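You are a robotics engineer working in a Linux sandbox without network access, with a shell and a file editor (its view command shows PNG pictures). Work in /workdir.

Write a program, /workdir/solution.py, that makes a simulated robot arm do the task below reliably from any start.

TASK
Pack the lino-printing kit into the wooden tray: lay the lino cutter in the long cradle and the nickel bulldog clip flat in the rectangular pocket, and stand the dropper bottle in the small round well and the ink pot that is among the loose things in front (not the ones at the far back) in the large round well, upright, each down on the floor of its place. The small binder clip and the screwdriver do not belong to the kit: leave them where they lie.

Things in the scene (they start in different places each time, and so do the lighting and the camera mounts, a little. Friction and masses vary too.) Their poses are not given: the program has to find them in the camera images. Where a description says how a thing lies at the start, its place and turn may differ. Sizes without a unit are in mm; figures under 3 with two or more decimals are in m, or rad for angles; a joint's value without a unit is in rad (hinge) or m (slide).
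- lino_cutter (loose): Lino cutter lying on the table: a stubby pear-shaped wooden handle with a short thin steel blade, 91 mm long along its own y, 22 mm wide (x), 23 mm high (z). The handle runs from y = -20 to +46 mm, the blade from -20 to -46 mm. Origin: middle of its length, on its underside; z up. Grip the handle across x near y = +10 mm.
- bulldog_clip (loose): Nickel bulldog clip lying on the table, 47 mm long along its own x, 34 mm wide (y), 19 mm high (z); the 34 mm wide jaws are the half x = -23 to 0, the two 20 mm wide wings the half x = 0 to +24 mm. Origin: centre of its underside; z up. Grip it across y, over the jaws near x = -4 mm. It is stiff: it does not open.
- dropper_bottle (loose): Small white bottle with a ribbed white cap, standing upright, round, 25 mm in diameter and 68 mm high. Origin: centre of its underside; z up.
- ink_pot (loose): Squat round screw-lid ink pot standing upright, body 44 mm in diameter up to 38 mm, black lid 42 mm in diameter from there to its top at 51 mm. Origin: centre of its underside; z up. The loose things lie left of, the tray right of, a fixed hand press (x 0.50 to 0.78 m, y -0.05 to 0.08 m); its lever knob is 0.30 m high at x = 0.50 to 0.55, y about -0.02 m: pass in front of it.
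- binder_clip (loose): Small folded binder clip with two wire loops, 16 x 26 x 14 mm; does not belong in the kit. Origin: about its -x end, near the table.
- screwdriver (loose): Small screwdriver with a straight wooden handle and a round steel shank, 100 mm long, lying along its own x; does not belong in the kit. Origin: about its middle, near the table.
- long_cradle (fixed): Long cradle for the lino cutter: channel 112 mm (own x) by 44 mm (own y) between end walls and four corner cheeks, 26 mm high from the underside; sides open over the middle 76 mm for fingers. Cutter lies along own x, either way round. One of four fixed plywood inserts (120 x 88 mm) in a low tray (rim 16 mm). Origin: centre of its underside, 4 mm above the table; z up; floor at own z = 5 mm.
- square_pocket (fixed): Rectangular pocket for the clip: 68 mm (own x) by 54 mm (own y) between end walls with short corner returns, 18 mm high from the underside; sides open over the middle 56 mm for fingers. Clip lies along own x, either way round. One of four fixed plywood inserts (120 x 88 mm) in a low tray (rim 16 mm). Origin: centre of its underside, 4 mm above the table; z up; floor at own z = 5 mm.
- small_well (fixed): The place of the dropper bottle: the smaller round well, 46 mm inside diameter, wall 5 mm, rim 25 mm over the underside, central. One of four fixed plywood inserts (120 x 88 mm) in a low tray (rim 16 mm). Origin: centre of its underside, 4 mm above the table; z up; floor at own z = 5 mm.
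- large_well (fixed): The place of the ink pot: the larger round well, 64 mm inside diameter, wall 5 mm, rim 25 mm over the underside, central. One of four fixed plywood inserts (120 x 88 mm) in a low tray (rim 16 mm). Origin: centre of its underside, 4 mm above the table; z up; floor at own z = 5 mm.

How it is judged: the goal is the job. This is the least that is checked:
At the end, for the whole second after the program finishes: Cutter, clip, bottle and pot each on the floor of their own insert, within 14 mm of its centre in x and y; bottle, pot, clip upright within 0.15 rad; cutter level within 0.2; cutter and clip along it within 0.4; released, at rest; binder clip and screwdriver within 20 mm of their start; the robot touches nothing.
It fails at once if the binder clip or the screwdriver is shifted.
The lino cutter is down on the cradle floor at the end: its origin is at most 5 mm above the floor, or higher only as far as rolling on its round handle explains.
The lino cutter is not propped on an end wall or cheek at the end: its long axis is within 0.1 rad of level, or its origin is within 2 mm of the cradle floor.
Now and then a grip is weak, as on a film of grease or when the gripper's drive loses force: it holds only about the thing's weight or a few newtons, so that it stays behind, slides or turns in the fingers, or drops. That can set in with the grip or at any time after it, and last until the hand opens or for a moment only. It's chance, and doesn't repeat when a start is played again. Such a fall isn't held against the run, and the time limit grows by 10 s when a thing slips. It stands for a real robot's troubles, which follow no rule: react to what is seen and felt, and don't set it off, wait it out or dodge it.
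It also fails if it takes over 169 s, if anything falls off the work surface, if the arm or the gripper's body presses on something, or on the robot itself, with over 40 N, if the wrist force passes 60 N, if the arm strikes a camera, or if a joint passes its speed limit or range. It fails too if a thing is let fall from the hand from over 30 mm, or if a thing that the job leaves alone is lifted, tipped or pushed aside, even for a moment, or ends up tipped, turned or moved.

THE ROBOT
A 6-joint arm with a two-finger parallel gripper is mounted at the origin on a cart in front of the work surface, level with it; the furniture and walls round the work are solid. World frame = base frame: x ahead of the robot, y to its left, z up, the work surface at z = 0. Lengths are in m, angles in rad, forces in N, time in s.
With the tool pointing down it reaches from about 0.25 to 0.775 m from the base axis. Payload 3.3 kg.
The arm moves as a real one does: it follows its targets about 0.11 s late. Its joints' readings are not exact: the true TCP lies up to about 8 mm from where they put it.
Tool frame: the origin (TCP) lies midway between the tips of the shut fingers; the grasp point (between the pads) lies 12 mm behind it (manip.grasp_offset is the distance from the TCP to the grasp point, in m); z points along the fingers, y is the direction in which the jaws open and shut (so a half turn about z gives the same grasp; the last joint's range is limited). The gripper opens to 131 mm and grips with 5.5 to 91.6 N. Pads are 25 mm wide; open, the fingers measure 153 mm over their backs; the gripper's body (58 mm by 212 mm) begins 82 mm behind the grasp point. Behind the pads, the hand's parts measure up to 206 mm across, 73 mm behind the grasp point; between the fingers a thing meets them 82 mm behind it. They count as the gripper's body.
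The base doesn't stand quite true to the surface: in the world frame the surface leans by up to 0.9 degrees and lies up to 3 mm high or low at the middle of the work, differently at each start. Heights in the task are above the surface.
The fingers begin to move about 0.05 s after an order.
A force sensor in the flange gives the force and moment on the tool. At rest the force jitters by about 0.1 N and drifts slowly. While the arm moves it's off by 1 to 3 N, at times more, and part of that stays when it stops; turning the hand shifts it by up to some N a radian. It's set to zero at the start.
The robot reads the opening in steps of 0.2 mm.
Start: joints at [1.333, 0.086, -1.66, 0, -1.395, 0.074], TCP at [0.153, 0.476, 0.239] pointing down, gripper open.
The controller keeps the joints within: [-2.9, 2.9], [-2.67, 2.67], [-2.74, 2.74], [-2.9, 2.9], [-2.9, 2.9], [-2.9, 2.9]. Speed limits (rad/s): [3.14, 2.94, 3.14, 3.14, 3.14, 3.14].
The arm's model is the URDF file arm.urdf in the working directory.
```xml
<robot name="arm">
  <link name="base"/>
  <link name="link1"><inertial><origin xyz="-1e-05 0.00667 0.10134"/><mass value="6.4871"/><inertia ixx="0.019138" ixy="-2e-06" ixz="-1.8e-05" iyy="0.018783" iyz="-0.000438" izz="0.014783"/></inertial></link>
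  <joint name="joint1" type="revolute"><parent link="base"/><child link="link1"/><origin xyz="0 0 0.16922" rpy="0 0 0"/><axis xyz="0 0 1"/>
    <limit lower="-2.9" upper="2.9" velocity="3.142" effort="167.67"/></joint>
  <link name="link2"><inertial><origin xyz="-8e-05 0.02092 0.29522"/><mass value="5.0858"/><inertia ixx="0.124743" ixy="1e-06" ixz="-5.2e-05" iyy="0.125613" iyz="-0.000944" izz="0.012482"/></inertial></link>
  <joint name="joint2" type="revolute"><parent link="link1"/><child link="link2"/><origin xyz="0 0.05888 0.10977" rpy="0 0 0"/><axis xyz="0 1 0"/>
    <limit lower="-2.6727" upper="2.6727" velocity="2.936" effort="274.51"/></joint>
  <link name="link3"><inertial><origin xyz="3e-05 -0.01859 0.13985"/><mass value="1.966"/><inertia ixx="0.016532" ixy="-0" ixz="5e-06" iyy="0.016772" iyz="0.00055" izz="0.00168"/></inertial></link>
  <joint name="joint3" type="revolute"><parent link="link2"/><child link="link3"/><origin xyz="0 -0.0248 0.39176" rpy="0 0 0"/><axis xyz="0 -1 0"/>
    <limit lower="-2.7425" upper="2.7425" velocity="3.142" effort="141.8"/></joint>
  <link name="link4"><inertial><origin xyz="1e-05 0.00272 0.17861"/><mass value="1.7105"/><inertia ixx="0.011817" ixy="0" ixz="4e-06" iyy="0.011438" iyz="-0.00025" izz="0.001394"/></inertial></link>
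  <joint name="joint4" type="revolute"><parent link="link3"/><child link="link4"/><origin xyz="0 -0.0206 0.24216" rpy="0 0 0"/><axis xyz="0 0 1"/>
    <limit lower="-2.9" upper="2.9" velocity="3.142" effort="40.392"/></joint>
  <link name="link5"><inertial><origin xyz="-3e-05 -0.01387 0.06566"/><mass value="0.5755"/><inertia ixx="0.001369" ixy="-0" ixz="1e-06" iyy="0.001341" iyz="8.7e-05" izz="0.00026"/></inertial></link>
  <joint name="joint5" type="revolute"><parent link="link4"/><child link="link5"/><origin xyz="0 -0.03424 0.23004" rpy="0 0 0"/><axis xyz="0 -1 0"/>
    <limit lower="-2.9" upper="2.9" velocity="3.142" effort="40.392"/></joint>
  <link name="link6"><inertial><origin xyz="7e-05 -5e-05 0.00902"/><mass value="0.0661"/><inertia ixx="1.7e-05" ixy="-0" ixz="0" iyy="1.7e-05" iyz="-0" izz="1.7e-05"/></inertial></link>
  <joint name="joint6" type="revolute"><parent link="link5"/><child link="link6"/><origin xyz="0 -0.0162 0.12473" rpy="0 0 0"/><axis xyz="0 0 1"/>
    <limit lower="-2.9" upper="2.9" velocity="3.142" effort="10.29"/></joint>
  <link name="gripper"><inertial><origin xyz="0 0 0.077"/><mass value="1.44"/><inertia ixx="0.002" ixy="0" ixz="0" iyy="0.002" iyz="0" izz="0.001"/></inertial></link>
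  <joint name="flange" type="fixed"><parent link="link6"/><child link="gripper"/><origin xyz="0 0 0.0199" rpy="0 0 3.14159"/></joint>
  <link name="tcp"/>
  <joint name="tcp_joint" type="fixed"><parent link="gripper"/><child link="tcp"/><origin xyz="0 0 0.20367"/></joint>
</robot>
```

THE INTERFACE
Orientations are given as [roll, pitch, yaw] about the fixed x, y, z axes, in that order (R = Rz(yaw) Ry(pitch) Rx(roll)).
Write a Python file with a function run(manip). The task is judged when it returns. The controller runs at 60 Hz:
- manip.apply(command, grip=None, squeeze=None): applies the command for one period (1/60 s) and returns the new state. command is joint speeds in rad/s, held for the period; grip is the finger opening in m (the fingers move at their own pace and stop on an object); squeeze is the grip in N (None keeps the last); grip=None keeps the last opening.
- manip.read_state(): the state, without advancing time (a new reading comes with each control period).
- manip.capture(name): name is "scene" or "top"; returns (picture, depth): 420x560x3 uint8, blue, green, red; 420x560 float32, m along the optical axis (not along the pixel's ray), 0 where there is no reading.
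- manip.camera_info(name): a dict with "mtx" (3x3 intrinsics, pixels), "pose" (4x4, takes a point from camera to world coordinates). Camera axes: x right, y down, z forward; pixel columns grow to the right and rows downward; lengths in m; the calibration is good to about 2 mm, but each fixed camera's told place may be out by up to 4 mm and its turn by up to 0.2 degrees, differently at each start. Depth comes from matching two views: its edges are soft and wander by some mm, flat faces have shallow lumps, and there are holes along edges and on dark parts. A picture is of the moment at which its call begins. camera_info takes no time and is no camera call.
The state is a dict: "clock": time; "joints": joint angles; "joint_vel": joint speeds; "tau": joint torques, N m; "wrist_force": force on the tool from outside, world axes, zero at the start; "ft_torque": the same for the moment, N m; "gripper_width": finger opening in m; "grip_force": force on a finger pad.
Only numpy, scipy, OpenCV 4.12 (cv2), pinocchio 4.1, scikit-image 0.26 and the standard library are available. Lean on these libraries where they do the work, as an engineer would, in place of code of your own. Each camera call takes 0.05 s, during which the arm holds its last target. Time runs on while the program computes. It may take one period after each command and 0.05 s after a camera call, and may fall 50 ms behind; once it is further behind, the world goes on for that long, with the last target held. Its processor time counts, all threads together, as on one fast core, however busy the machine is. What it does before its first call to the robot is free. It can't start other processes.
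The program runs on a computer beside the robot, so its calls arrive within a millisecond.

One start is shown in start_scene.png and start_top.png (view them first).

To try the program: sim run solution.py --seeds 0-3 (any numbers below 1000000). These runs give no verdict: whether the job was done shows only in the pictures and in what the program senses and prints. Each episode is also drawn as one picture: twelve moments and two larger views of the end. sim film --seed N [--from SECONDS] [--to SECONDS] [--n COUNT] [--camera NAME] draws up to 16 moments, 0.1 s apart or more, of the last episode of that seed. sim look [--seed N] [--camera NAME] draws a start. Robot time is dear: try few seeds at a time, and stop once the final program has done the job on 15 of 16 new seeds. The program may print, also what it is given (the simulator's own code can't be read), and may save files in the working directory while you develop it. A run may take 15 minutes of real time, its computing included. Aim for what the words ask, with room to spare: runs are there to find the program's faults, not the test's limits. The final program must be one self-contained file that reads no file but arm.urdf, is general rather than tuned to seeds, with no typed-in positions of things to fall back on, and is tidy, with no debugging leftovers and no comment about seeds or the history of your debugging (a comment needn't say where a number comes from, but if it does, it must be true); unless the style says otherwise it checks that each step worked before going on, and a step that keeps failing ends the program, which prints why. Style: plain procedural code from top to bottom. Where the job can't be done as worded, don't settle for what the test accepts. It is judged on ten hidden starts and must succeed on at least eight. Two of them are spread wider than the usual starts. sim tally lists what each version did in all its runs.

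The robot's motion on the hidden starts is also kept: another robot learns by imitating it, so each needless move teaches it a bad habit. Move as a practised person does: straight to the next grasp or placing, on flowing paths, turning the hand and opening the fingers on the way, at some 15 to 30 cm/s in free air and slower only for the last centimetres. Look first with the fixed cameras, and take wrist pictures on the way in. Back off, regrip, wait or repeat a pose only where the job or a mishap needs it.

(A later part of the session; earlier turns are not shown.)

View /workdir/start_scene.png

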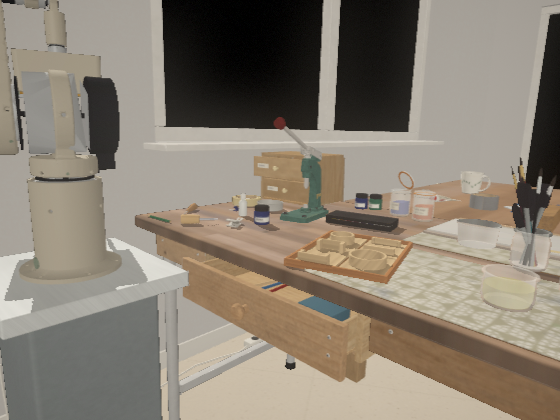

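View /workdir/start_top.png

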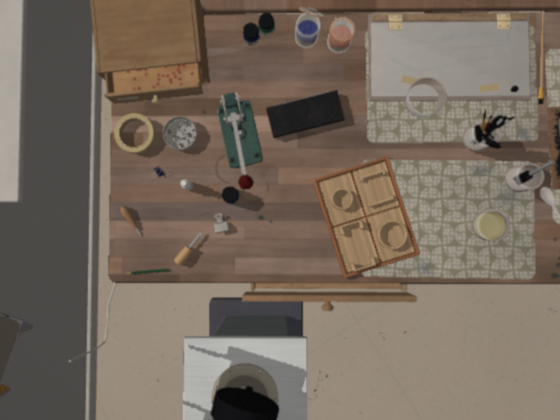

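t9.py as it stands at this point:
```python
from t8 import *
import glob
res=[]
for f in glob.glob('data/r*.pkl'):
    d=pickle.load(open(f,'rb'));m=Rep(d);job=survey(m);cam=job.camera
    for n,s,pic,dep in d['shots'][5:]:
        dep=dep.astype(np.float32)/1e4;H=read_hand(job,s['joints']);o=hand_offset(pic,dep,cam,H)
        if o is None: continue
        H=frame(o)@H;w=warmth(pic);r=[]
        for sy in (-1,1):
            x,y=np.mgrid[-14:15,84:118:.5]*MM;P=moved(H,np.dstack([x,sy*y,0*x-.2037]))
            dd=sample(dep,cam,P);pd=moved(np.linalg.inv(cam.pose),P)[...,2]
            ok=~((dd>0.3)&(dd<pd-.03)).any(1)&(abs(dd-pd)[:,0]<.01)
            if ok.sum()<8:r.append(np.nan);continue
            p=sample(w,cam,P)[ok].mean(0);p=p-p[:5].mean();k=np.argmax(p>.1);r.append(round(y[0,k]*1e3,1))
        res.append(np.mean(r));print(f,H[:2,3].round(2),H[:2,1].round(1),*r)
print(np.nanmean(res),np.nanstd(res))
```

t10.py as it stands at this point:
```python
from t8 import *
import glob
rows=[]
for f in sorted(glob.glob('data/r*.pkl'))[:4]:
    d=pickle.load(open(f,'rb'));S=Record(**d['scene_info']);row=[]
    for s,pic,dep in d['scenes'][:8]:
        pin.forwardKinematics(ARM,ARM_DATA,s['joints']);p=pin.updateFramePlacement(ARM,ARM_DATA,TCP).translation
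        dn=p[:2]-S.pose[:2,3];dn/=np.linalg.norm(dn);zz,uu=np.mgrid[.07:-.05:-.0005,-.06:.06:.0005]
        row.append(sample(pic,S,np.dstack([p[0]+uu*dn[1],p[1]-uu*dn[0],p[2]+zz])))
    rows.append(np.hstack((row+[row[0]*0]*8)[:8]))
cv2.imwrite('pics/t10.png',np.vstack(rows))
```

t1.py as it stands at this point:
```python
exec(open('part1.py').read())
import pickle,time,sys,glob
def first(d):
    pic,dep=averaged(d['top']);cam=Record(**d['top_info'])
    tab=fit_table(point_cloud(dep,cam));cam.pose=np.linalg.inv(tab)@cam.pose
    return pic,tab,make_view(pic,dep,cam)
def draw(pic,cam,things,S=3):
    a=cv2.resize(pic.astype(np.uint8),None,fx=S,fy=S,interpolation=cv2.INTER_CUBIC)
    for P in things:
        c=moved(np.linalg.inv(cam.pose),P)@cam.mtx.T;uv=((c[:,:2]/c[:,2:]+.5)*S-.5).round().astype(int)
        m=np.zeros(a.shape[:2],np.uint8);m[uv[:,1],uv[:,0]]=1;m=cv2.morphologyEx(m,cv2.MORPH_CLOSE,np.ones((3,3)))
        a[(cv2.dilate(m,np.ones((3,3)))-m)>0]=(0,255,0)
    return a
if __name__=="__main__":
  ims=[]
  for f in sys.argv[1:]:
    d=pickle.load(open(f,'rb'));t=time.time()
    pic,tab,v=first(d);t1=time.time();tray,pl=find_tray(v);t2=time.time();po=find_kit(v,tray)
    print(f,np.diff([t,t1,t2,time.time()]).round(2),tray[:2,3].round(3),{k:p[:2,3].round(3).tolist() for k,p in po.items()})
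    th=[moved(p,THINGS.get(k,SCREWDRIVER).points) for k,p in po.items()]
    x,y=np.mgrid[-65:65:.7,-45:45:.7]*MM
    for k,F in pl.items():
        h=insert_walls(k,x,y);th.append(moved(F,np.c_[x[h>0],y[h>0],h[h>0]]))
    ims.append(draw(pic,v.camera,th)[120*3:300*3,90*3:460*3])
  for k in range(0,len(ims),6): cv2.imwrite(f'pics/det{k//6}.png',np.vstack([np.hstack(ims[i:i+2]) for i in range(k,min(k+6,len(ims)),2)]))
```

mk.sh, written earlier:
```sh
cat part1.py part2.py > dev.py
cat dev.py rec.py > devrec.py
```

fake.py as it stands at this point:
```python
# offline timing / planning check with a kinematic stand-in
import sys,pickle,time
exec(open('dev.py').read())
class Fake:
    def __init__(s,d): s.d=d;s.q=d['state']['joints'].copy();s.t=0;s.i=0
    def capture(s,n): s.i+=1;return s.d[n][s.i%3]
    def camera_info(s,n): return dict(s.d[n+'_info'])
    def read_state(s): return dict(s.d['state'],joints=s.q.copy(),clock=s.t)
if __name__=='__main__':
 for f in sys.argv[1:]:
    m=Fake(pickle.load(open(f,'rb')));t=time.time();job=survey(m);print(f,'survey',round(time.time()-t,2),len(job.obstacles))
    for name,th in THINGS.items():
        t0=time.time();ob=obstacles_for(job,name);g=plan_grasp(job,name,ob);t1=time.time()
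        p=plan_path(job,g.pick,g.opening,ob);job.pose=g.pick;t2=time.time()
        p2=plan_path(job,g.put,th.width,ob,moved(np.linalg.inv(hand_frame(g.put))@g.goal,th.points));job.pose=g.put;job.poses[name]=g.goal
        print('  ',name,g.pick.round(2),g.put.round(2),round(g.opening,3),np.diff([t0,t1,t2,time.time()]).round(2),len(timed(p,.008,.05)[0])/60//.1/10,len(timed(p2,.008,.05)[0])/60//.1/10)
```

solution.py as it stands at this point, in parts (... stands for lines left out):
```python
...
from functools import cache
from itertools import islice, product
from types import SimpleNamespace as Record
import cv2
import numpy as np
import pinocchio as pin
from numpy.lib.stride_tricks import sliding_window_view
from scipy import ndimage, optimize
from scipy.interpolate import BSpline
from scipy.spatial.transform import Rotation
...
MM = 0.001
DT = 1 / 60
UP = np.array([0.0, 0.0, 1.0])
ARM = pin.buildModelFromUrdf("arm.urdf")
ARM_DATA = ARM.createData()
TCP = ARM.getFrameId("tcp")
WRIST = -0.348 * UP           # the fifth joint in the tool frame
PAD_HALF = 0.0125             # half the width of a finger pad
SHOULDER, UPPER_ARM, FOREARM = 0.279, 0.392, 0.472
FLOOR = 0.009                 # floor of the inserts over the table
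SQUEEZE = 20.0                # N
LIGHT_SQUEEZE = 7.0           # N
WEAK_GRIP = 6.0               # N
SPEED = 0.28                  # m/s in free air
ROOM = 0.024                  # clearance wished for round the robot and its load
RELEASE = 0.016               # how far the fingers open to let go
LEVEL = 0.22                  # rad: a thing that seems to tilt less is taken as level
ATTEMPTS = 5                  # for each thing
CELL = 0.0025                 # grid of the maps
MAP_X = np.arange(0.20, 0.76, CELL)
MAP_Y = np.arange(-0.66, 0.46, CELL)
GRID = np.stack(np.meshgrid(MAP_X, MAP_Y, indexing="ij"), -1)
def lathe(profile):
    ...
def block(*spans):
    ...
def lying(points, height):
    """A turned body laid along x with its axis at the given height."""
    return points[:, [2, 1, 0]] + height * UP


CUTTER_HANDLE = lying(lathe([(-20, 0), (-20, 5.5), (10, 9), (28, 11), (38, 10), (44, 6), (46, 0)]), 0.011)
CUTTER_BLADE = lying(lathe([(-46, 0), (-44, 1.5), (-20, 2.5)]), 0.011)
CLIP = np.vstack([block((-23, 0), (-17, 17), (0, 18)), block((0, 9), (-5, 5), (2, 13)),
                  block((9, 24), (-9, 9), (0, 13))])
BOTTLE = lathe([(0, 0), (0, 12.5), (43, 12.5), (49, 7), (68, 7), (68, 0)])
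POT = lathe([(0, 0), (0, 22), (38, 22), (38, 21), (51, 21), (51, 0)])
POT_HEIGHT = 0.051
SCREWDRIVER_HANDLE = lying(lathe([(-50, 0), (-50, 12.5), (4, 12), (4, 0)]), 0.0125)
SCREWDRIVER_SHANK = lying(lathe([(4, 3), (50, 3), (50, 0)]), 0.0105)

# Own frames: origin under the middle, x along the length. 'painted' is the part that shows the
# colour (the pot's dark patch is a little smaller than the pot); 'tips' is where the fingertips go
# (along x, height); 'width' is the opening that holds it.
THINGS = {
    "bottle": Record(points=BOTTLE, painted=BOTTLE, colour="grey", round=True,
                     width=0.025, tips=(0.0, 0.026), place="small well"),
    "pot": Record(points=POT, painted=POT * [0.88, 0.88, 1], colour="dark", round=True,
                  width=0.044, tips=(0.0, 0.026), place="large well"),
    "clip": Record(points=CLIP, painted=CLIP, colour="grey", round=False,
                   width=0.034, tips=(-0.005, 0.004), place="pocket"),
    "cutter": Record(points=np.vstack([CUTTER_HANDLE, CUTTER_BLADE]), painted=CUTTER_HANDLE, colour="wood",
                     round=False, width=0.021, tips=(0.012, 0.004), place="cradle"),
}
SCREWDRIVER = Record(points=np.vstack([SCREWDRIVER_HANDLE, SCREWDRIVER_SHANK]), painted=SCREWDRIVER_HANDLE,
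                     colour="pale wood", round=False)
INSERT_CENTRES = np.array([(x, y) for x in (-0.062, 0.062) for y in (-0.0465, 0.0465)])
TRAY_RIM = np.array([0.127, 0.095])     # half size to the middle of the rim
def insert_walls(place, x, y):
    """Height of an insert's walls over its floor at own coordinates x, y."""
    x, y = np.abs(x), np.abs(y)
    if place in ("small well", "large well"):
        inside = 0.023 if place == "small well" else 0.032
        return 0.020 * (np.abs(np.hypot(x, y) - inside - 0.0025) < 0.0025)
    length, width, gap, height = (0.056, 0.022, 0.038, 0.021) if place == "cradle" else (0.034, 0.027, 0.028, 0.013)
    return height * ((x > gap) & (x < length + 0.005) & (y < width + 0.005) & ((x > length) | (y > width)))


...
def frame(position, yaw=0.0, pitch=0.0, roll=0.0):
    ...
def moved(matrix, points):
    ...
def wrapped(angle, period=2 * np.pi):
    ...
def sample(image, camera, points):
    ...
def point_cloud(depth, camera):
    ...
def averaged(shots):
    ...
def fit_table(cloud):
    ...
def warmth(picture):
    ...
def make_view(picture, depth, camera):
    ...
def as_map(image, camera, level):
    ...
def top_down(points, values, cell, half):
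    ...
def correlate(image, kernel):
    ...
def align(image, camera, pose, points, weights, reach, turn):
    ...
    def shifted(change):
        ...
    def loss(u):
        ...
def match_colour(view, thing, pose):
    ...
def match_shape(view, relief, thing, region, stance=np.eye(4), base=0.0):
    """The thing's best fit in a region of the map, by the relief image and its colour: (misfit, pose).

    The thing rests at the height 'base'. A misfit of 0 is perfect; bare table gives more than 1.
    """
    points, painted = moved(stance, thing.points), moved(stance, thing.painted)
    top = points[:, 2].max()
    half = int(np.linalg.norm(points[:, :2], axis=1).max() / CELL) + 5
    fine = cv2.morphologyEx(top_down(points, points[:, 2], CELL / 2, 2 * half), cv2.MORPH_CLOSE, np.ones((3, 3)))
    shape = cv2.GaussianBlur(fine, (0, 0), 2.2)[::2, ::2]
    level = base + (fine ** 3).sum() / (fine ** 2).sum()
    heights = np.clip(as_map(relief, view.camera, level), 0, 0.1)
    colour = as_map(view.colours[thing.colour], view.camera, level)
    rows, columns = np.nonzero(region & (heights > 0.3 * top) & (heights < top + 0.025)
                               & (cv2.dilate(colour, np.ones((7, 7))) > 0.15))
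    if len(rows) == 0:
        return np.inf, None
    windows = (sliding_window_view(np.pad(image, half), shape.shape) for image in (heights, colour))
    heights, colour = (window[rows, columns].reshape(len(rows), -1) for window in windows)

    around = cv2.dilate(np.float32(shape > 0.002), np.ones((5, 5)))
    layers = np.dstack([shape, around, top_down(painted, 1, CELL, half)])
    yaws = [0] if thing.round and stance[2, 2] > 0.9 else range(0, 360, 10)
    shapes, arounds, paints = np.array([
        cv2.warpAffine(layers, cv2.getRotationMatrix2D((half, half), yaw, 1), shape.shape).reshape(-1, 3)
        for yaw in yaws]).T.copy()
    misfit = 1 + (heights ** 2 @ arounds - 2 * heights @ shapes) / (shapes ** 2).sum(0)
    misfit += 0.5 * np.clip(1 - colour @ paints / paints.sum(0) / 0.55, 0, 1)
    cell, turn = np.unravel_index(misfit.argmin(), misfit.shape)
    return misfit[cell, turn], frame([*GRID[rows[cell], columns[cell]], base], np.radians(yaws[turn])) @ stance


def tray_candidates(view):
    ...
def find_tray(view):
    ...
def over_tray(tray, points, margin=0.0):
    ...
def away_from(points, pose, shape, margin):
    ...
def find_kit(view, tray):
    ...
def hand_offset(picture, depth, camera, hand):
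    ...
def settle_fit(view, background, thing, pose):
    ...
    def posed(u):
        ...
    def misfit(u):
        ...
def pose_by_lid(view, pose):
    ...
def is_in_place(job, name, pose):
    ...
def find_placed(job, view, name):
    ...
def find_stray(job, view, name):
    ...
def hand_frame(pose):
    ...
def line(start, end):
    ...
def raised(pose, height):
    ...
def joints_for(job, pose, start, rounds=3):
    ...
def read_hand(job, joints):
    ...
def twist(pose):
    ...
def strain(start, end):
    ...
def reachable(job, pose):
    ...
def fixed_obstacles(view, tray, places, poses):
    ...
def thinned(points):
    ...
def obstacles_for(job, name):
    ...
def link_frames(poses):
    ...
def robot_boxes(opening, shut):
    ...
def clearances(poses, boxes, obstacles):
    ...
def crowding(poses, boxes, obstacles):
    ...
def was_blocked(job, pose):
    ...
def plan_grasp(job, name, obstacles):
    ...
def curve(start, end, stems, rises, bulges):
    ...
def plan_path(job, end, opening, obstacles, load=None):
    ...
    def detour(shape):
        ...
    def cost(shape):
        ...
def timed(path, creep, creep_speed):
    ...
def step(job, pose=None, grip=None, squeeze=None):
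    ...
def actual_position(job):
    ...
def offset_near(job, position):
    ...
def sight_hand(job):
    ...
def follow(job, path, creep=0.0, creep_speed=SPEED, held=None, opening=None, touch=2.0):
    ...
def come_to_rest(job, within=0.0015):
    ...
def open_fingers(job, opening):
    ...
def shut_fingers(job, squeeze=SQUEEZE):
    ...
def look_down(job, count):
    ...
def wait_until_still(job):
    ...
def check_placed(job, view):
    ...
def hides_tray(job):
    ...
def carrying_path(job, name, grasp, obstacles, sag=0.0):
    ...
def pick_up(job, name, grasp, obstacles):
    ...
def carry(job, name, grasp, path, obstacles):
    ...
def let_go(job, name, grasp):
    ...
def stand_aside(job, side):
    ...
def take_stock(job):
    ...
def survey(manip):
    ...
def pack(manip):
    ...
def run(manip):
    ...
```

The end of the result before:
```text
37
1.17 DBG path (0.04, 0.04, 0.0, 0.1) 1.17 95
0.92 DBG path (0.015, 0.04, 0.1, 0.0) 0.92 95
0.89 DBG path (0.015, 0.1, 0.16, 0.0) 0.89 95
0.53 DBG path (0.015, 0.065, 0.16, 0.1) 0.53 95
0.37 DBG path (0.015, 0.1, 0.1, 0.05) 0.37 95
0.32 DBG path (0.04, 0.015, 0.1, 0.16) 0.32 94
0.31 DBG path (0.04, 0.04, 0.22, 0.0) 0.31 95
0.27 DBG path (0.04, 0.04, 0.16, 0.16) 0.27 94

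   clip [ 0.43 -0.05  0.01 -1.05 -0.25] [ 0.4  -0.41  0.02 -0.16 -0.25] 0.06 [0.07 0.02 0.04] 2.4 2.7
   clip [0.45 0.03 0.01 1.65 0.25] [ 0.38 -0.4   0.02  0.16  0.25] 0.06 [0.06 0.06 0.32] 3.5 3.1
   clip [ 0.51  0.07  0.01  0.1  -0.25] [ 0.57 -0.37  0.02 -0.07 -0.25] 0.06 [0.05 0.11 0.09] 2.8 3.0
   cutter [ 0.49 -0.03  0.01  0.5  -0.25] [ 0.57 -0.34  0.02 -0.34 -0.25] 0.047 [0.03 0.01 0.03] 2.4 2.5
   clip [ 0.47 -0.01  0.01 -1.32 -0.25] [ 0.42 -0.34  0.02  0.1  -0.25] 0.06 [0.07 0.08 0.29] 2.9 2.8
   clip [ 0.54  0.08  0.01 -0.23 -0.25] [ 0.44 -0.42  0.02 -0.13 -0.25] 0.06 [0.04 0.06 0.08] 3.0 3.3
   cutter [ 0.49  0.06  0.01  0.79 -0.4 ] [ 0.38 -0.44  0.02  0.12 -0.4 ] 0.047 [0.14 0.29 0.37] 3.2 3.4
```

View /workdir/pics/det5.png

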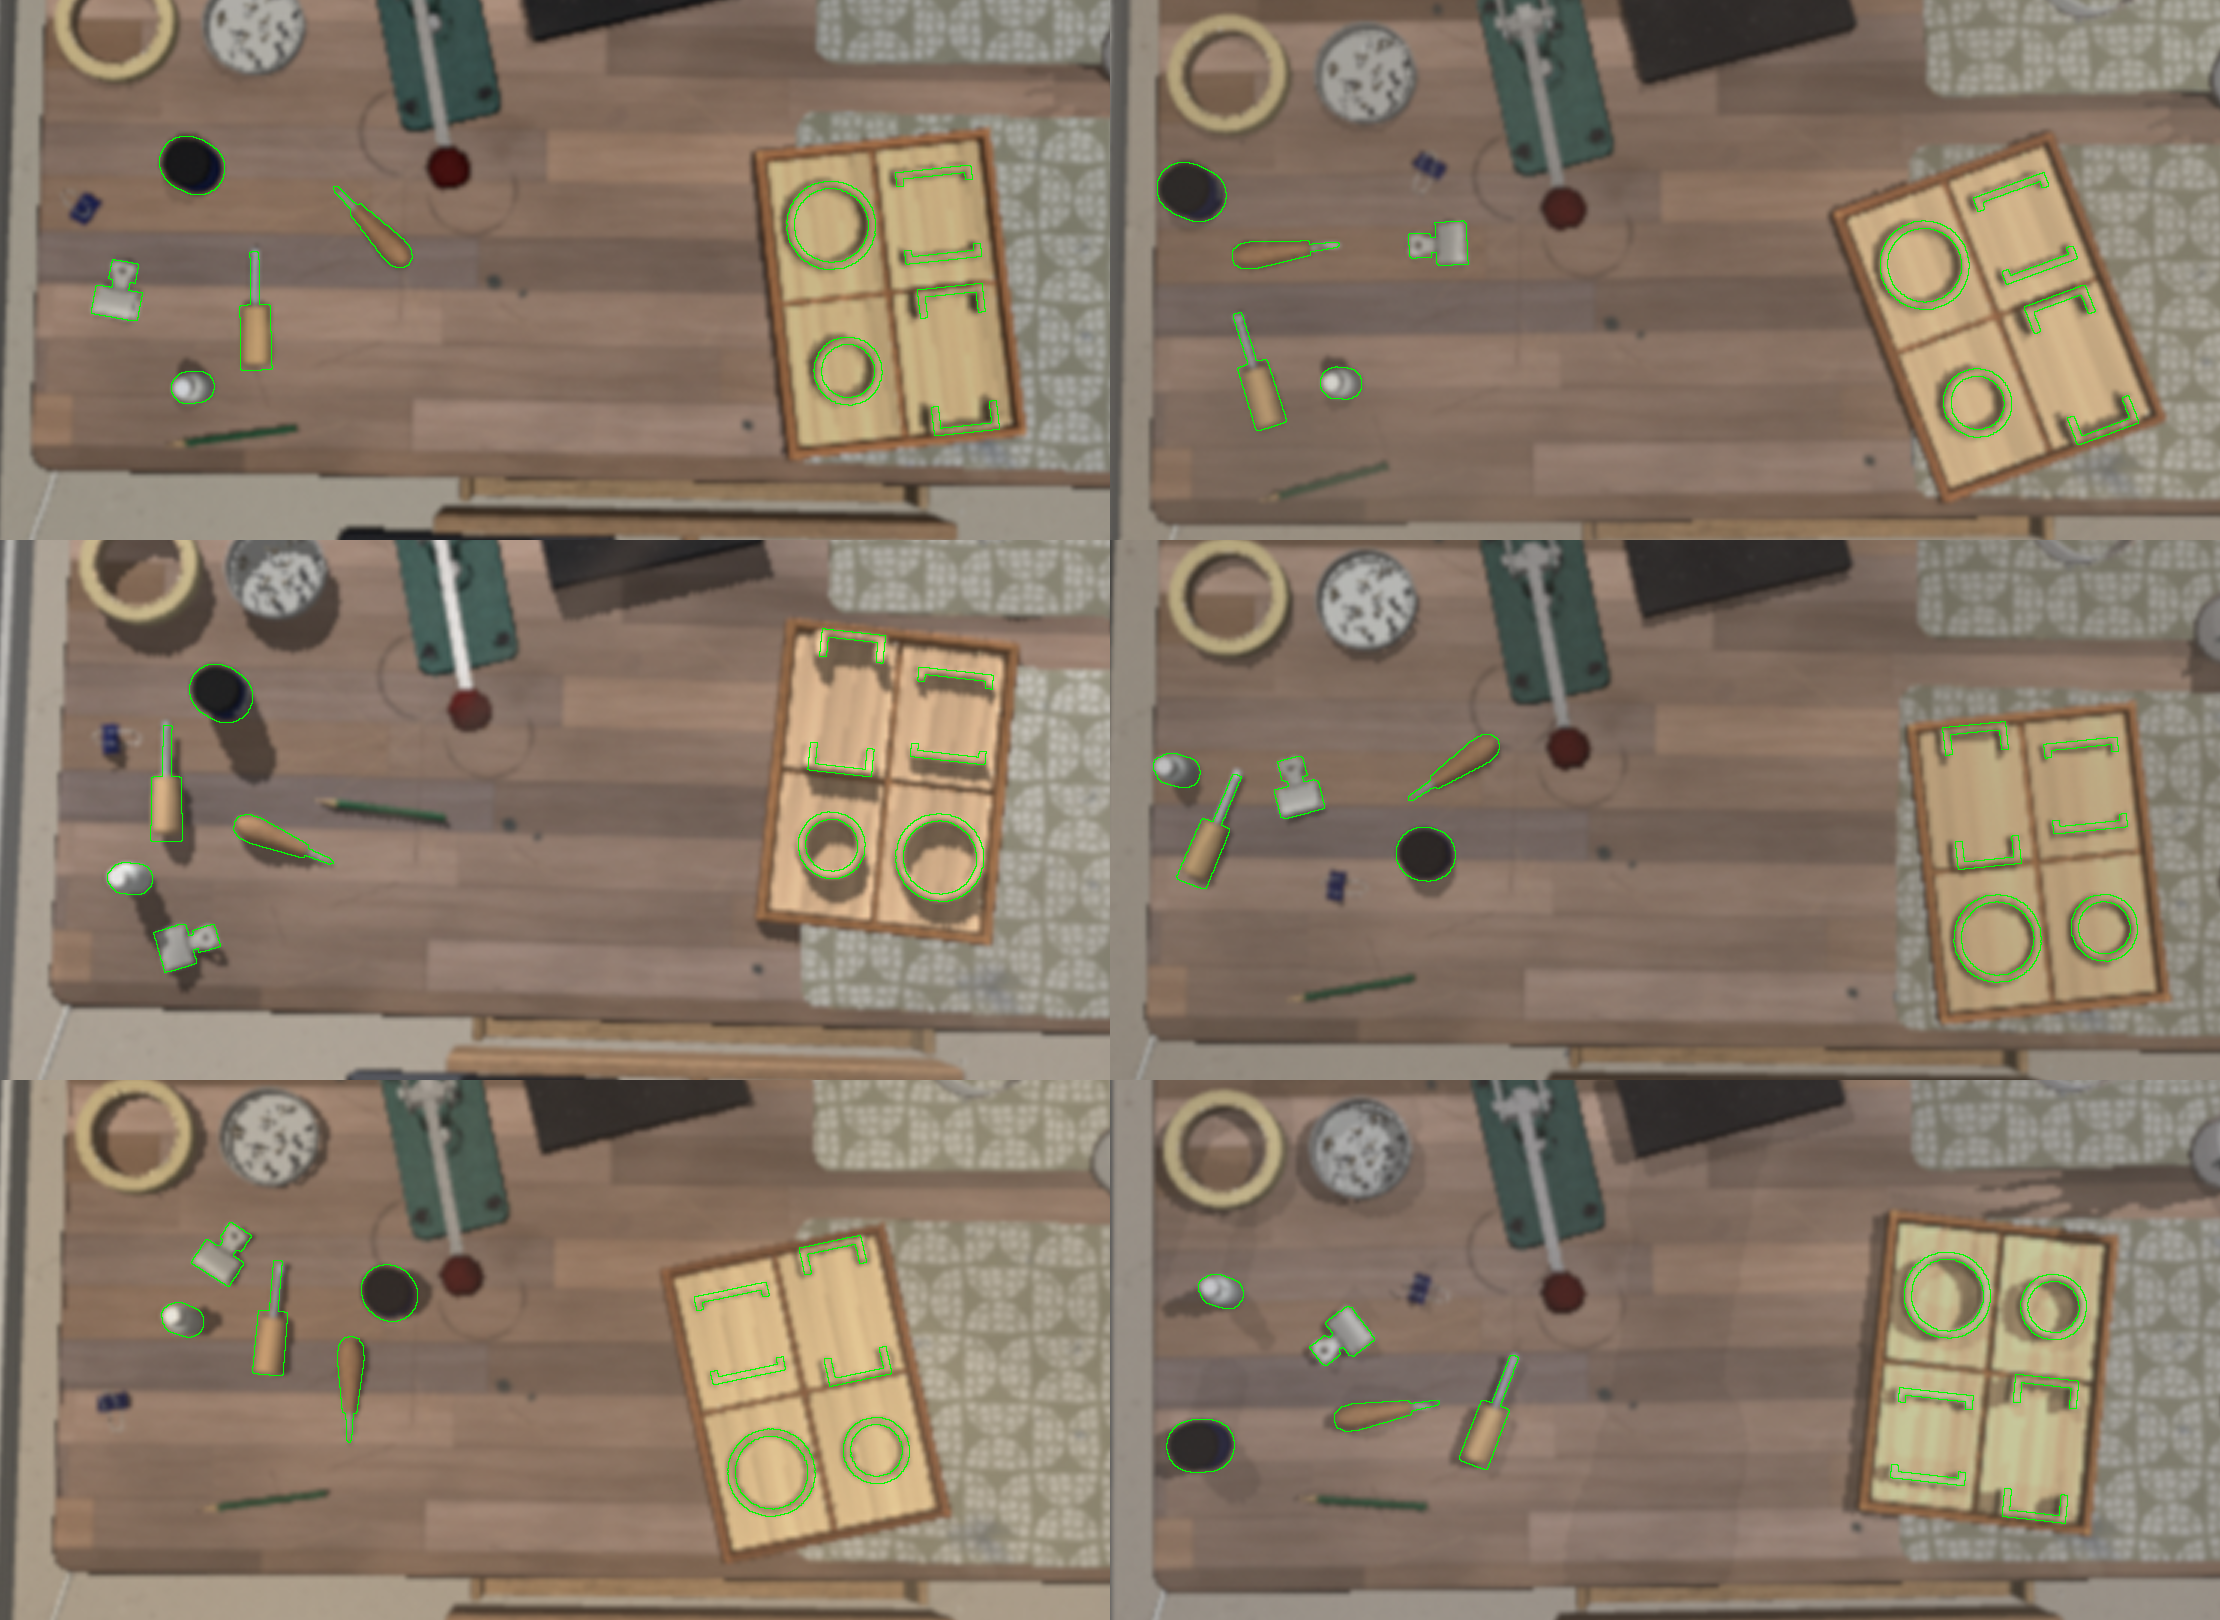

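```bash
cd /workdir && python3 - <<'E'
import re
t=open('fake.log').read().split('DBG tray')[1:]
for b in t:
    c=[float(x) for x in re.findall(r'\) (-?[\d.]+) \d+\n',b)]
    lean=[l for l in b.splitlines() if l.startswith('   ') and abs(float(re.findall(r'\[(.*?)\]',l)[0].split()[4]))>.01]
    if max(c)>0.25 or lean: print(re.search(r'data/\S+',b).group(),c, [l[:45] for l in lean])
E
```

```text
data/g_1799221700961689137.pkl [0.0, 0.0, 0.0, 0.31, 0.0, 0.0, 0.0, 0.01] []
data/g_1799221703494903484.pkl [0.0, 0.03, 0.0, 0.0, 0.02, 0.12, 0.0, 0.27] []
data/g_1799221703555734768.pkl [0.0, 0.0, 0.0, 0.0, 0.0, 0.01, 0.0, 0.0] ['   clip [ 0.43 -0.05  0.01 -1.05 -0.25] [ 0.4']
data/g_1799221717847029572.pkl [0.0, 0.04, 0.0, 0.01, 0.32, 0.89, 0.0, 0.08] []
data/g_1799221735153886988.pkl [0.0, 0.0, 1.17, 0.92, 0.03, 0.2, 0.0, 0.1] []
data/g_1799221751389333681.pkl [0.0, 0.18, 0.0, 0.01, 0.0, 0.22, 0.0, 0.03] ['   clip [0.45 0.03 0.01 1.65 0.25] [ 0.38 -0.']
data/g_1799221751887536310.pkl [0.0, 0.01, 0.0, 0.0, 0.0, 0.01, 0.0, 0.18] ['   clip [ 0.51  0.07  0.01  0.1  -0.25] [ 0.5']
data/g_1799221751912858882.pkl [0.0, 0.0, 0.0, 0.01, 0.0, 0.02, 0.0, 0.01] ['   cutter [ 0.49 -0.03  0.01  0.5  -0.25] [ 0']
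data/g_1799221803883801993.pkl [0.0, 0.03, 0.0, 0.0, 0.0, 0.27, 0.0, 0.0] ['   clip [ 0.47 -0.01  0.01 -1.32 -0.25] [ 0.4']
data/g_1799221804880883549.pkl [0.0, 0.0, 0.0, 0.0, 0.0, 0.0, 0.1, 0.53] []
data/g_1799221819279466568.pkl [0.0, 0.02, 0.0, 0.07, 0.0, 0.0, 0.0, 0.01] ['   clip [ 0.54  0.08  0.01 -0.23 -0.25] [ 0.4']
data/g_1799221820295454781.pkl [0.0, 0.0, 0.0, 0.03, 0.0, 0.0, 0.16, 0.37] ['   cutter [ 0.49  0.06  0.01  0.79 -0.4 ] [ 0']
data/s207.pkl [0.0, 0.01, 0.0, 0.0, 0.0, 0.26, 0.0, 0.0] []
```

```bash
cd /workdir && export OMP_NUM_THREADS=1
cat > t9.py <<'E'
exec(open('fake.py').read().split("if __name__")[0])
import io,contextlib
for f in sys.argv[1:]:
  with contextlib.redirect_stdout(io.StringIO()):
    m=Fake(pickle.load(open(f,'rb')));job=survey(m);out=[]
    for name,th in THINGS.items():
        ob=obstacles_for(job,name);g=plan_grasp(job,name,ob)
        p=plan_path(job,g.pick,g.opening,ob);job.pose=g.pick
        c=clearances(p[::2],robot_boxes(g.opening,0),ob)*24;a=c.min(0)
        p2=plan_path(job,g.put,th.width,ob,moved(np.linalg.inv(hand_frame(g.put))@g.goal,th.points));job.pose=g.put;job.poses[name]=g.goal
        b=(clearances(p2[::2],robot_boxes(th.width,0),ob)*24).min(0)
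        if min(a[:4].min(),b[:4].min())<14: out.append(f"{name} {g.pick.round(2)} in {a.round(0)} end {c[-1].round(0)} out {b.round(0)}")
  if out: print(f,*out,sep='\n   ')
E
python3 t9.py data/g_*.pkl data/s*.pkl
```

```text
data/g_1799221700676279946.pkl
   bottle [0.45 0.09 0.03 0.   0.  ] in [24. 24. 24.  9. 23. 24.] end [24. 24. 24. 24. 23. 24.] out [24. 24. 24. 24.  8.  8.]
data/g_1799221717847029572.pkl
   clip [ 0.46  0.1   0.    0.46 -0.  ] in [24. 24. 24. 13.  0.  0.] end [24. 24. 24. 24. 24. 24.] out [24. 24. 24. 13. 12. 12.]
data/g_1799221735153886988.pkl
   pot [ 0.48  0.01  0.03 -0.52  0.  ] in [24. 24.  7.  9.  0.  0.] end [24. 24.  7. 22. 24. 24.] out [24. 24.  7.  9.  8.  8.]
data/g_1799221735605814515.pkl
   bottle [0.52 0.2  0.03 0.52 0.  ] in [24. 24. 24. 10. 24. 24.] end [24. 24. 24. 24. 24. 24.] out [24. 24. 24. 24.  8.  8.]
data/s10.pkl
   clip [ 0.55  0.11  0.01  0.47 -0.55] in [24. 24. 24. 11.  0.  0.] end [24. 24. 24. 24. 24. 24.] out [24. 24. 24. 13. 10.  8.]
data/s212.pkl
   cutter [ 0.44  0.01  0.01  1.31 -0.25] in [24. 24. 24.  9.  0.  0.] end [24. 24. 24. 24. 24. 24.] out [24. 24. 24. 10. 12. 10.]
data/s3.pkl
   clip [0.45 0.07 0.   0.39 0.  ] in [24. 24. 24. 17.  0.  0.] end [24. 24. 24. 24. 24. 24.] out [24. 24. 24. 14. 12. 12.]
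```

```bash
cd /workdir && sh mk.sh && sim run dev.py --seeds 207,307,308,328 2>&1 | grep -v "DBG sight\|DBG path\|DBG tray" | cut -c1-170
```

```text
seed 207: ran (38.82 s, 0.43 s of it while the program computed)
  peaks (forces smoothed over 0.04 s; joint_speed as a share of its limit): {'wrist_N': 17.66, 'joint_speed': 0.36}
  printed:
    DBG pot 0.03 0.71 4.0 | DBG bottle 0.06 0.56 2.5 | DBG screwdriver 0.04 0.53 2.8 | DBG clip 0.06 0.46 3.2 | DBG cutter 0.06 0.38 3.0 | DBG plan bottle t=0.5 [0.574 0.
    DBG grip bottle t=3.9 w=24.2 f=20.0
    DBG carry bottle t=8.8 done aside=0.0 above=-3.0 w=24.4 f=14.2
    DBG plan pot t=9.0 [0.364 0.294 0.026 0.262 0.   ] [ 0.525 -0.38   0.035 -0.991  0.   ] 0.06999999999999999
    DBG misfit 0.10 DBG check bottle off [-0.2 -2.3  0. ] askew 0.00 tilt 0.00
    DBG grip pot t=13.9 w=43.5 f=20.0
    DBG push [-0.   0.5  6.7] 0.0003
    DBG carry pot t=18.3 touched aside=0.5 above=0.1 w=43.5 f=20.0
    DBG plan clip t=18.5 [ 0.427  0.048  0.004 -0.947  0.   ] [ 0.412 -0.48   0.013 -3.086  0.   ] 0.06
    DBG misfit 0.02 DBG check pot off [ 0.2 -0.9  0. ] askew 0.00 tilt 0.00
    DBG grip clip t=22.2 w=33.4 f=20.0
    DBG push [-0.1  0.3  3.8] 0.0004
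    DBG carry clip t=26.2 touched aside=0.5 above=0.2 w=33.4 f=20.1
    DBG plan cutter t=26.4 [0.505 0.211 0.004 0.085 0.   ] [ 0.413 -0.387  0.013  0.056  0.   ] 0.035
    DBG misfit 0.15 DBG check clip off [ 0.  -1.4  0. ] askew 0.02 tilt 0.00
    DBG grip cutter t=31.1 w=21.0 f=20.0
    DBG push [-0.3  1.1  6.3] 0.0008
    DBG carry cutter t=35.1 touched aside=0.6 above=1.0 w=21.0 f=20.0
    DBG misfit 0.07 DBG check cutter off [-1.5 -0.   0. ] askew -0.08 tilt 0.00
    DBG misfit 0.08 DBG check bottle off [-0.2 -2.2  0. ] askew 0.00 tilt 0.00
    DBG misfit 0.07 DBG check clip off [-0.4 -1.5  0. ] askew 0.03 tilt 0.00
    DBG misfit 0.02 DBG check pot off [ 0.2 -0.9  0. ] askew 0.00 tilt 0.00
    the kit is packed
seed 307: ran (38.58 s, 0.62 s of it while the program computed)
  peaks (forces smoothed over 0.04 s; joint_speed as a share of its limit): {'wrist_N': 17.29, 'joint_speed': 0.31}
  printed:
    DBG pot 0.02 0.58 2.7 | DBG bottle 0.08 0.45 2.9 | DBG screwdriver 0.07 0.49 2.2 | DBG clip 0.10 0.33 3.4 | DBG cutter 0.14 0.36 1.7 | DBG plan bottle t=0.6 [0.456 0.
    DBG grip bottle t=3.6 w=24.0 f=20.0
    DBG push [-0.2  1.2  6.2] 0.0008
    DBG carry bottle t=7.8 touched aside=0.6 above=1.1 w=24.0 f=20.0
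    DBG plan pot t=8.0 [0.516 0.247 0.026 0.    0.   ] [ 0.399 -0.389  0.035 -1.289  0.   ] 0.06999999999999999
    DBG misfit 0.06 DBG check bottle off [-0.8 -1.   0. ] askew 0.00 tilt 0.00
    DBG grip pot t=12.3 w=43.3 f=20.0
    DBG carry pot t=16.7 done aside=0.0 above=-3.0 w=43.7 f=10.9
    DBG plan clip t=16.8 [ 0.464  0.101  0.004  0.461 -0.   ] [ 0.429 -0.477  0.013  0.282  0.   ] 0.06
    DBG misfit 0.10 DBG check pot off [-0.3  1.8  0. ] askew 0.00 tilt 0.00
    DBG grip clip t=21.0 w=33.4 f=20.0
    DBG push [-0.9  0.4  4.7] 0.0002
    DBG carry clip t=25.2 touched aside=0.4 above=-0.2 w=33.4 f=20.0
    DBG plan cutter t=25.4 [0.393 0.238 0.004 2.23  0.   ] [ 0.555 -0.44   0.013  0.282  0.   ] 0.047
    DBG misfit 0.07 DBG check clip off [-4.8 -1.5  0. ] askew -0.05 tilt 0.00
    DBG grip cutter t=29.9 w=20.2 f=19.8
    DBG push [ 0.1 -0.1  3.8] 0.0003
    DBG carry cutter t=34.4 touched aside=0.4 above=-0.0 w=20.2 f=19.9
    DBG misfit 0.14 DBG check cutter off [ 1.5 -1.1  0. ] askew -0.05 tilt 0.00
    DBG misfit 0.03 DBG check bottle off [-0.8 -1.   0. ] askew 0.00 tilt 0.00
    DBG misfit 0.05 DBG check clip off [-4.6 -1.5  0. ] askew -0.05 tilt 0.00
    DBG misfit 0.12 DBG check pot off [-0.3  1.6  0. ] askew 0.00 tilt 0.00
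    the kit is packed
seed 308: ran (34.99 s, 0.69 s of it while the program computed)
  peaks (forces smoothed over 0.04 s; joint_speed as a share of its limit): {'wrist_N': 28.94, 'joint_speed': 0.31}
  printed:
    DBG pot 0.02 0.70 3.6 | DBG bottle 0.19 0.63 2.7 | DBG screwdriver 0.06 0.46 6.0 | DBG clip 0.07 0.38 1.7 | DBG cutter 0.12 0.36 2.0 | DBG plan bottle t=0.5 [0.523 0.
    DBG grip bottle t=3.7 w=24.2 f=20.0
    DBG push [-1.3  1.3  6.9] 0.0026
    DBG carry bottle t=7.9 touched aside=0.6 above=2.9 w=24.0 f=20.0
    DBG plan pot t=8.1 [ 0.481  0.007  0.026 -0.524  0.   ] [ 0.428 -0.269  0.035 -1.047  0.   ] 0.06999999999999999
    DBG misfit 0.06 DBG check bottle off [-2.  -3.1  0. ] askew 0.00 tilt 0.00
    DBG grip pot t=11.9 w=43.3 f=20.0
    DBG push [-1.3  1.   8.7] 0.0006
    DBG carry pot t=15.1 touched aside=0.6 above=0.7 w=43.3 f=20.0
    DBG plan clip t=15.3 [0.454 0.096 0.004 0.28  0.   ] [ 0.547 -0.362  0.013 -0.     0.   ] 0.06
    DBG misfit 0.02 DBG check pot off [ 0.3 -0.9  0. ] askew 0.00 tilt 0.00
    DBG grip clip t=18.6 w=33.3 f=20.0
    DBG push [-0.6  0.5  5.4] 0.0003
    DBG carry clip t=22.4 touched aside=0.6 above=0.0 w=33.3 f=20.0
    DBG plan cutter t=22.5 [ 0.499  0.205  0.004  2.314 -0.   ] [ 0.54  -0.269  0.013 -0.     0.   ] 0.047
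    DBG misfit 0.05 DBG check clip off [-2.4 -2.9  0. ] askew -0.03 tilt 0.00
    DBG grip cutter t=27.0 w=21.0 f=20.0
    DBG push [-0.8  0.7  7.2] 0.0002
    DBG carry cutter t=31.2 touched aside=0.6 above=-0.2 w=21.0 f=20.0
    DBG misfit 0.14 DBG check cutter off [ 4.3 -1.5  0. ] askew 0.02 tilt 0.00
    DBG misfit 0.06 DBG check bottle off [-2.3 -3.1  0. ] askew 0.00 tilt 0.00
    DBG misfit 0.05 DBG check clip off [-2.5 -3.1  0. ] askew -0.02 tilt 0.00
    DBG misfit 0.01 DBG check pot off [ 0.2 -0.8  0. ] askew 0.00 tilt 0.00
    the kit is packed
seed 328: ran (37.06 s, 0.61 s of it while the program computed)
  peaks (forces smoothed over 0.04 s; joint_speed as a share of its limit): {'wrist_N': 28.75, 'joint_speed': 0.28}
  printed:
    DBG pot 0.04 0.75 4.2 | DBG bottle 0.04 0.66 6.0 | DBG screwdriver 0.07 0.53 3.0 | DBG clip 0.06 0.39 1.2 | DBG cutter 0.13 0.38 0.9 | DBG plan bottle t=0.6 [0.361 0.
    DBG grip bottle t=3.5 w=24.0 f=20.0
    DBG push [-0.4  0.8  9.1] 0.0006
    DBG carry bottle t=7.6 touched aside=0.6 above=0.6 w=24.0 f=20.1
    DBG plan pot t=7.7 [0.551 0.219 0.026 1.047 0.   ] [ 0.508 -0.327  0.035  0.12   0.   ] 0.06999999999999999
    DBG misfit 0.04 DBG check bottle off [-0.9 -2.6  0. ] askew 0.00 tilt 0.00
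    DBG grip pot t=12.1 w=43.3 f=20.0
    DBG push [-1.5  0.1  7.1] 0.0009
    DBG carry pot t=16.4 touched aside=0.6 above=1.2 w=43.3 f=20.0
    DBG plan clip t=16.5 [ 0.439  0.284  0.004 -0.159  0.   ] [ 0.514 -0.42   0.013  0.12   0.   ] 0.06
    DBG misfit 0.04 DBG check pot off [ 1.3 -2.1  0. ] askew 0.00 tilt 0.00
    DBG grip clip t=20.7 w=33.4 f=20.0
    DBG push [-0.   0.7  5. ] 0.0009
    DBG carry clip t=25.2 touched aside=0.5 above=1.1 w=33.4 f=20.0
    DBG plan cutter t=25.5 [ 0.494  0.057  0.011  0.782 -0.55 ] [ 0.384 -0.436  0.02   0.12  -0.55 ] 0.047
    DBG grip cutter t=29.1 w=21.0 f=20.0
    DBG push [-0.7 -0.   2.6] 0.0006
    DBG carry cutter t=33.0 touched aside=0.7 above=0.6 w=20.8 f=18.1
    DBG misfit 0.05 DBG check clip off [-2.  -1.6  0. ] askew -0.02 tilt 0.00
    DBG misfit 0.06 DBG check cutter off [-2.6  1.2  0. ] askew 0.01 tilt 0.00
    DBG misfit 0.04 DBG check bottle off [-0.9 -2.7  0. ] askew 0.00 tilt 0.00
    DBG misfit 0.03 DBG check pot off [ 1.3 -2.1  0. ] askew 0.00 tilt 0.00
    the kit is packed
seed 207 drawn, picture: /workdir/pics/film_109_207.png
seed 307 drawn, picture: /workdir/pics/film_109_307.png
seed 308 drawn, picture: /workdir/pics/film_109_308.png
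seed 328 drawn, picture: /workdir/pics/film_109_328.png
4 run
```

```bash
cd /workdir && export OMP_NUM_THREADS=1; cat rec.py; sim run devrec.py --seeds 212 2>&1 | grep -i "pot\|ran\|packed\|stray\|settle" | cut -c1-150; ls -t data/r*.pkl | head -1
```

```text

import pickle
_run = run
def run(manip):
    log=[];shots=[];scenes=[];last=[0];SCENE=False
    class W:
        grasp_offset=manip.grasp_offset
        read_state=staticmethod(manip.read_state);camera_info=staticmethod(manip.camera_info)
        @staticmethod
        def capture(n):
            s=manip.read_state();r=manip.capture(n);shots.append((n,s,r[0],(r[1]*1e4).clip(0,65000).astype(np.uint16)))
            if SCENE and abs(s['joint_vel']).max()<.08 and s['clock']>1 and len(log)!=last[0]:
                last[0]=len(log);x=manip.capture('scene');scenes.append((manip.read_state(),x[0],x[1].astype(np.float16)))
            return r
        @staticmethod
        def apply(c,grip=None,squeeze=None):
            s=manip.apply(c,grip=grip,squeeze=squeeze);log.append((c,grip,s));return s
    try:_run(W)
    finally:
        inf=manip.camera_info('top');tag="data/r%d"%round(inf['pose'][0,3]*1e5);print("TAG",tag)
        pickle.dump(dict(log=log,shots=shots[:5]+shots[5:][-42:],scenes=scenes[:12],top_info=inf,scene_info=manip.camera_info('scene')),open(tag+".pkl","wb"))
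seed 212: ran (37.43 s, 0.65 s of it while the program computed)
    DBG pot 0.03 0.65 2.4 | DBG bottle 0.03 0.44 4.4 | DBG screwdriver 0.03 0.51 1.6 | DBG clip 0.05 0.47 2.4 | DBG cutter 0.21 0.33 3.0 | DBG plan bo
    DBG plan pot t=8.1 [0.536 0.247 0.026 0.262 0.   ] [ 0.518 -0.334  0.035 -0.589  0.   ] 0.06999999999999999
    DBG grip pot t=12.8 w=43.3 f=20.0
    DBG carry pot t=16.9 touched aside=0.6 above=1.3 w=43.3 f=20.0
    DBG misfit 0.17 DBG check pot off [ 0.7 -3.1  0. ] askew 0.00 tilt 0.00
    DBG misfit 0.17 DBG check pot off [ 0.9 -3.3  0. ] askew 0.00 tilt 0.00
    the kit is packed
data/r37353.pkl
```

```bash
cd /workdir && export OMP_NUM_THREADS=1
cat > t10.py <<'E'
exec(open('t1.py').read().split('if __name__')[0])
d=pickle.load(open('data/r37353.pkl','rb'))
sh=[(s[2],np.float32(s[3])/1e4) for s in d['shots']]
pic,tab,v0=first(dict(top=sh[:5],top_info=d['top_info']));tray,pl=find_tray(v0)
pic,dep=averaged(sh[-4:]);v=make_view(pic,dep,v0.camera)
P=pl['large well'];x,y=np.mgrid[-50:50:.3,-50:50:.3]*MM;g=moved(P,np.dstack([-x,-y,0*x+.045]))
S=lambda im:sample(im,v.camera,g)
j=lambda a:cv2.applyColorMap(np.uint8(np.clip(a,0,1)*255),cv2.COLORMAP_JET)
cv2.imwrite('pics/a.png',np.hstack([np.uint8(S(pic)),j(S(v.colours['dark'])),j(S(v.height)/.07),j(S(v.colours['warm'])+.5)]))
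c=(slice(140,190),)*2
print(S(pic)[c].mean((0,1)),S(v.colours['dark'])[c].mean(),S(v.colours['warm'])[c].mean(),S(v.height)[c].mean())
for f in sorted(glob.glob('data/g_*')+glob.glob('data/s*.pkl')):
    import io,contextlib
    with contextlib.redirect_stdout(io.StringIO()):
        pic,tab,v=first(pickle.load(open(f,'rb')));po=find_kit(v,find_tray(v)[0])
    x,y=np.mgrid[-12:13,-12:13]*MM;g=moved(po['pot'],np.dstack([x,y,0*x+.051]))
    bare=(np.abs(v.height)<.003)&(v.cloud[...,0]>.27)&(v.cloud[...,0]<.6)&(v.cloud[...,1]>-.2)
    print("(%.2f %.2f %.2f)"%(sample(pic,v.camera,g).mean()/np.median(pic.mean(2)[bare]),sample(v.colours['warm'],v.camera,g).mean(),sample(v.colours['dark'],v.camera,g).mean()),end=' ')
E
python3 t10.py
```

View /workdir/pics/a.png

```text
DBG tray [ 0.467 -0.391] [0.87 0.89 0.82 0.74]
[39.38918  44.94     51.445972] 0.4134282 -0.04646283 0.058627374
(0.22 -0.34 1.00) (0.41 -0.13 0.67) (0.23 -0.35 1.00) (0.24 -0.34 1.00) (0.35 -0.17 0.85) (0.39 -0.13 0.73) (0.36 -0.17 0.82) (0.23 -0.35 1.00) (0.22 -0.36 1.00) (0.23 -0.37 1.00) (0.22 -0.35 1.00) (0.34 -0.19 0.88) (0.31 -0.22 0.97) (0.23 -0.34 1.00) (0.23 -0.35 1.00) (0.36 -0.19 0.83) (0.17 -0.35 1.00) (0.35 -0.16 0.85) (0.39 -0.14 0.75) (0.23 -0.33 1.00) (0.24 -0.33 1.00) (0.22 -0.37 1.00) (0.38 -0.15 0.78) (0.23 -0.37 1.00) (0.29 -0.25 1.00) (0.23 -0.34 1.00) (0.23 -0.33 1.00) (0.22 -0.37 1.00) (0.24 -0.32 1.00) (0.23 -0.34 1.00) (0.22 -0.36 1.00) (0.39 -0.17 0.74) (0.28 -0.28 1.00) (0.37 -0.13 0.79) (0.39 -0.15 0.75) (0.39 -0.17 0.73) (0.25 -0.31 1.00) (0.23 -0.34 1.00) (0.38 -0.16 0.77) (0.24 -0.34 1.00) (0.23 -0.34 1.00) (0.23 -0.34 1.00) (0.33 -0.20 0.91) (0.25 -0.35 1.00) (0.23 -0.35 1.00) (0.23 -0.36 1.00) (0.26 -0.28 1.00) (0.23 -0.33 1.00) (0.23 -0.39 1.00) (0.22 -0.33 1.00)
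```

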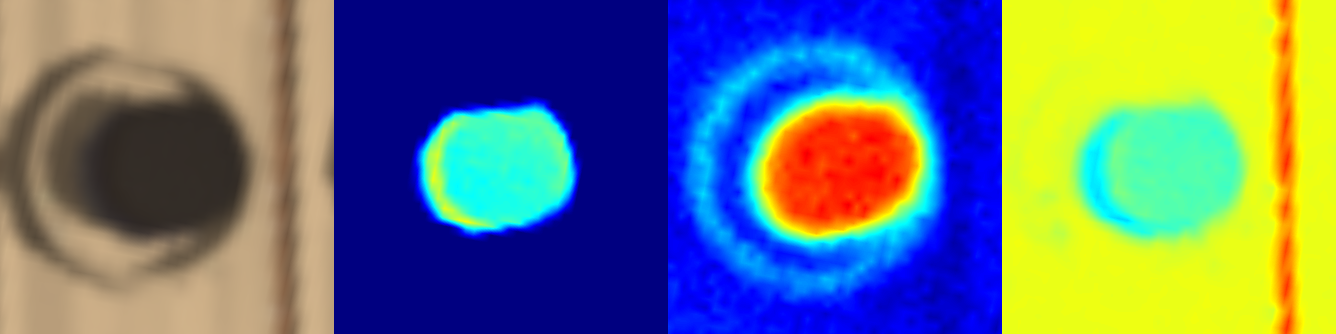

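```bash
cd /workdir && export OMP_NUM_THREADS=1
python3 - <<'E'
s=open('part1.py').read()
s=s.replace("""    misfit += 0.5 * np.clip(1 - colour @ paints / paints.sum(0) / 0.55, 0, 1)
""","""    full_colour = 0.3 if thing.colour == "dark" else 0.55      # glare can pale the pot's lid
    misfit += 0.5 * np.clip(1 - colour @ paints / paints.sum(0) / full_colour, 0, 1)
""")
open('part1.py','w').write(s)
E
sh mk.sh; python3 t1.py data/g_*.pkl data/s*.pkl | grep -o "DBG pot [0-9.]* [0-9.]* [0-9.]*" | sort -k3 | tail -2
cat >> t10.py <<'E'
E
python3 - <<'E'
exec(open('t1.py').read().split('if __name__')[0])
d=pickle.load(open('data/r37353.pkl','rb'))
sh=[(s[2],np.float32(s[3])/1e4) for s in d['shots']]
pic,tab,v0=first(dict(top=sh[:5],top_info=d['top_info']));tray,pl=find_tray(v0)
v=make_view(*averaged(sh[-4:]),v0.camera)
print(match_shape(v,v.height.clip(0)-v0.height.clip(0),THINGS['pot'],np.linalg.norm(GRID-pl['large well'][:2,3],axis=2)<.02,base=FLOOR)[0])
E
grep -c DBG solution.py; awk 'length>120' solution.py | wc -l; python3 -m pyflakes solution.py 2>&1 | head; md5sum solution.py
for r in 400-403 404-407; do sim run solution.py --seeds $r; done
```

```text
DBG pot 0.05 0.78 4.2
DBG pot 0.06 0.70 2.7
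DBG tray [ 0.467 -0.391] [0.87 0.89 0.82 0.74]
0.03844458
0
0
56781681bc6286897505c0b14577cac2  solution.py
seed 400: ran (1.71 s, 0.16 s of it while the program computed)
  peaks (forces smoothed over 0.04 s; joint_speed as a share of its limit): {'wrist_N': 0.02, 'joint_speed': 0.0}
  printed:
    stopped: the bottle is not to be seen
seed 401: ran (36.02 s, 0.65 s of it while the program computed)
  peaks (forces smoothed over 0.04 s; joint_speed as a share of its limit): {'wrist_N': 26.89, 'joint_speed': 0.38}
  printed:
    the kit is packed
seed 402: ran (35.92 s, 0.35 s of it while the program computed)
  peaks (forces smoothed over 0.04 s; joint_speed as a share of its limit): {'wrist_N': 22.52, 'joint_speed': 0.32}
  printed:
    the kit is packed
seed 403: ran (43.25 s, 0.8 s of it while the program computed)
  peaks (forces smoothed over 0.04 s; joint_speed as a share of its limit): {'wrist_N': 19.55, 'joint_speed': 0.25}
  printed:
    the fingers were stopped on their way to the clip
    the kit is packed
seed 401 drawn, picture: /workdir/pics/film_114_401.png
seed 402 drawn, picture: /workdir/pics/film_114_402.png
seed 403 drawn, picture: /workdir/pics/film_114_403.png
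4 run
seed 404: ran (36.79 s, 0.49 s of it while the program computed)
  peaks (forces smoothed over 0.04 s; joint_speed as a share of its limit): {'wrist_N': 22.27, 'joint_speed': 0.28}
  printed:
    the grip on the bottle is weak: taking hold again
    the grip on the cutter is weak: taking hold again
    the kit is packed
seed 405: ran (45.9 s, 1.08 s of it while the program computed)
  peaks (forces smoothed over 0.04 s; joint_speed as a share of its limit): {'wrist_N': 20.6, 'joint_speed': 0.33}
  printed:
    the pot slipped out of the hand
    the kit is packed
seed 406: ran (36.95 s, 0.2 s of it while the program computed)
  peaks (forces smoothed over 0.04 s; joint_speed as a share of its limit): {'wrist_N': 17.52, 'joint_speed': 0.42}
  printed:
    the kit is packed
seed 407: ran (37.78 s, 0.35 s of it while the program computed)
  peaks (forces smoothed over 0.04 s; joint_speed as a share of its limit): {'wrist_N': 20.41, 'joint_speed': 0.41}
  printed:
    the kit is packed
seed 404 drawn, picture: /workdir/pics/film_118_404.png
seed 405 drawn, picture: /workdir/pics/film_118_405.png
seed 406 drawn, picture: /workdir/pics/film_118_406.png
seed 407 drawn, picture: /workdir/pics/film_118_407.png
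4 run
```

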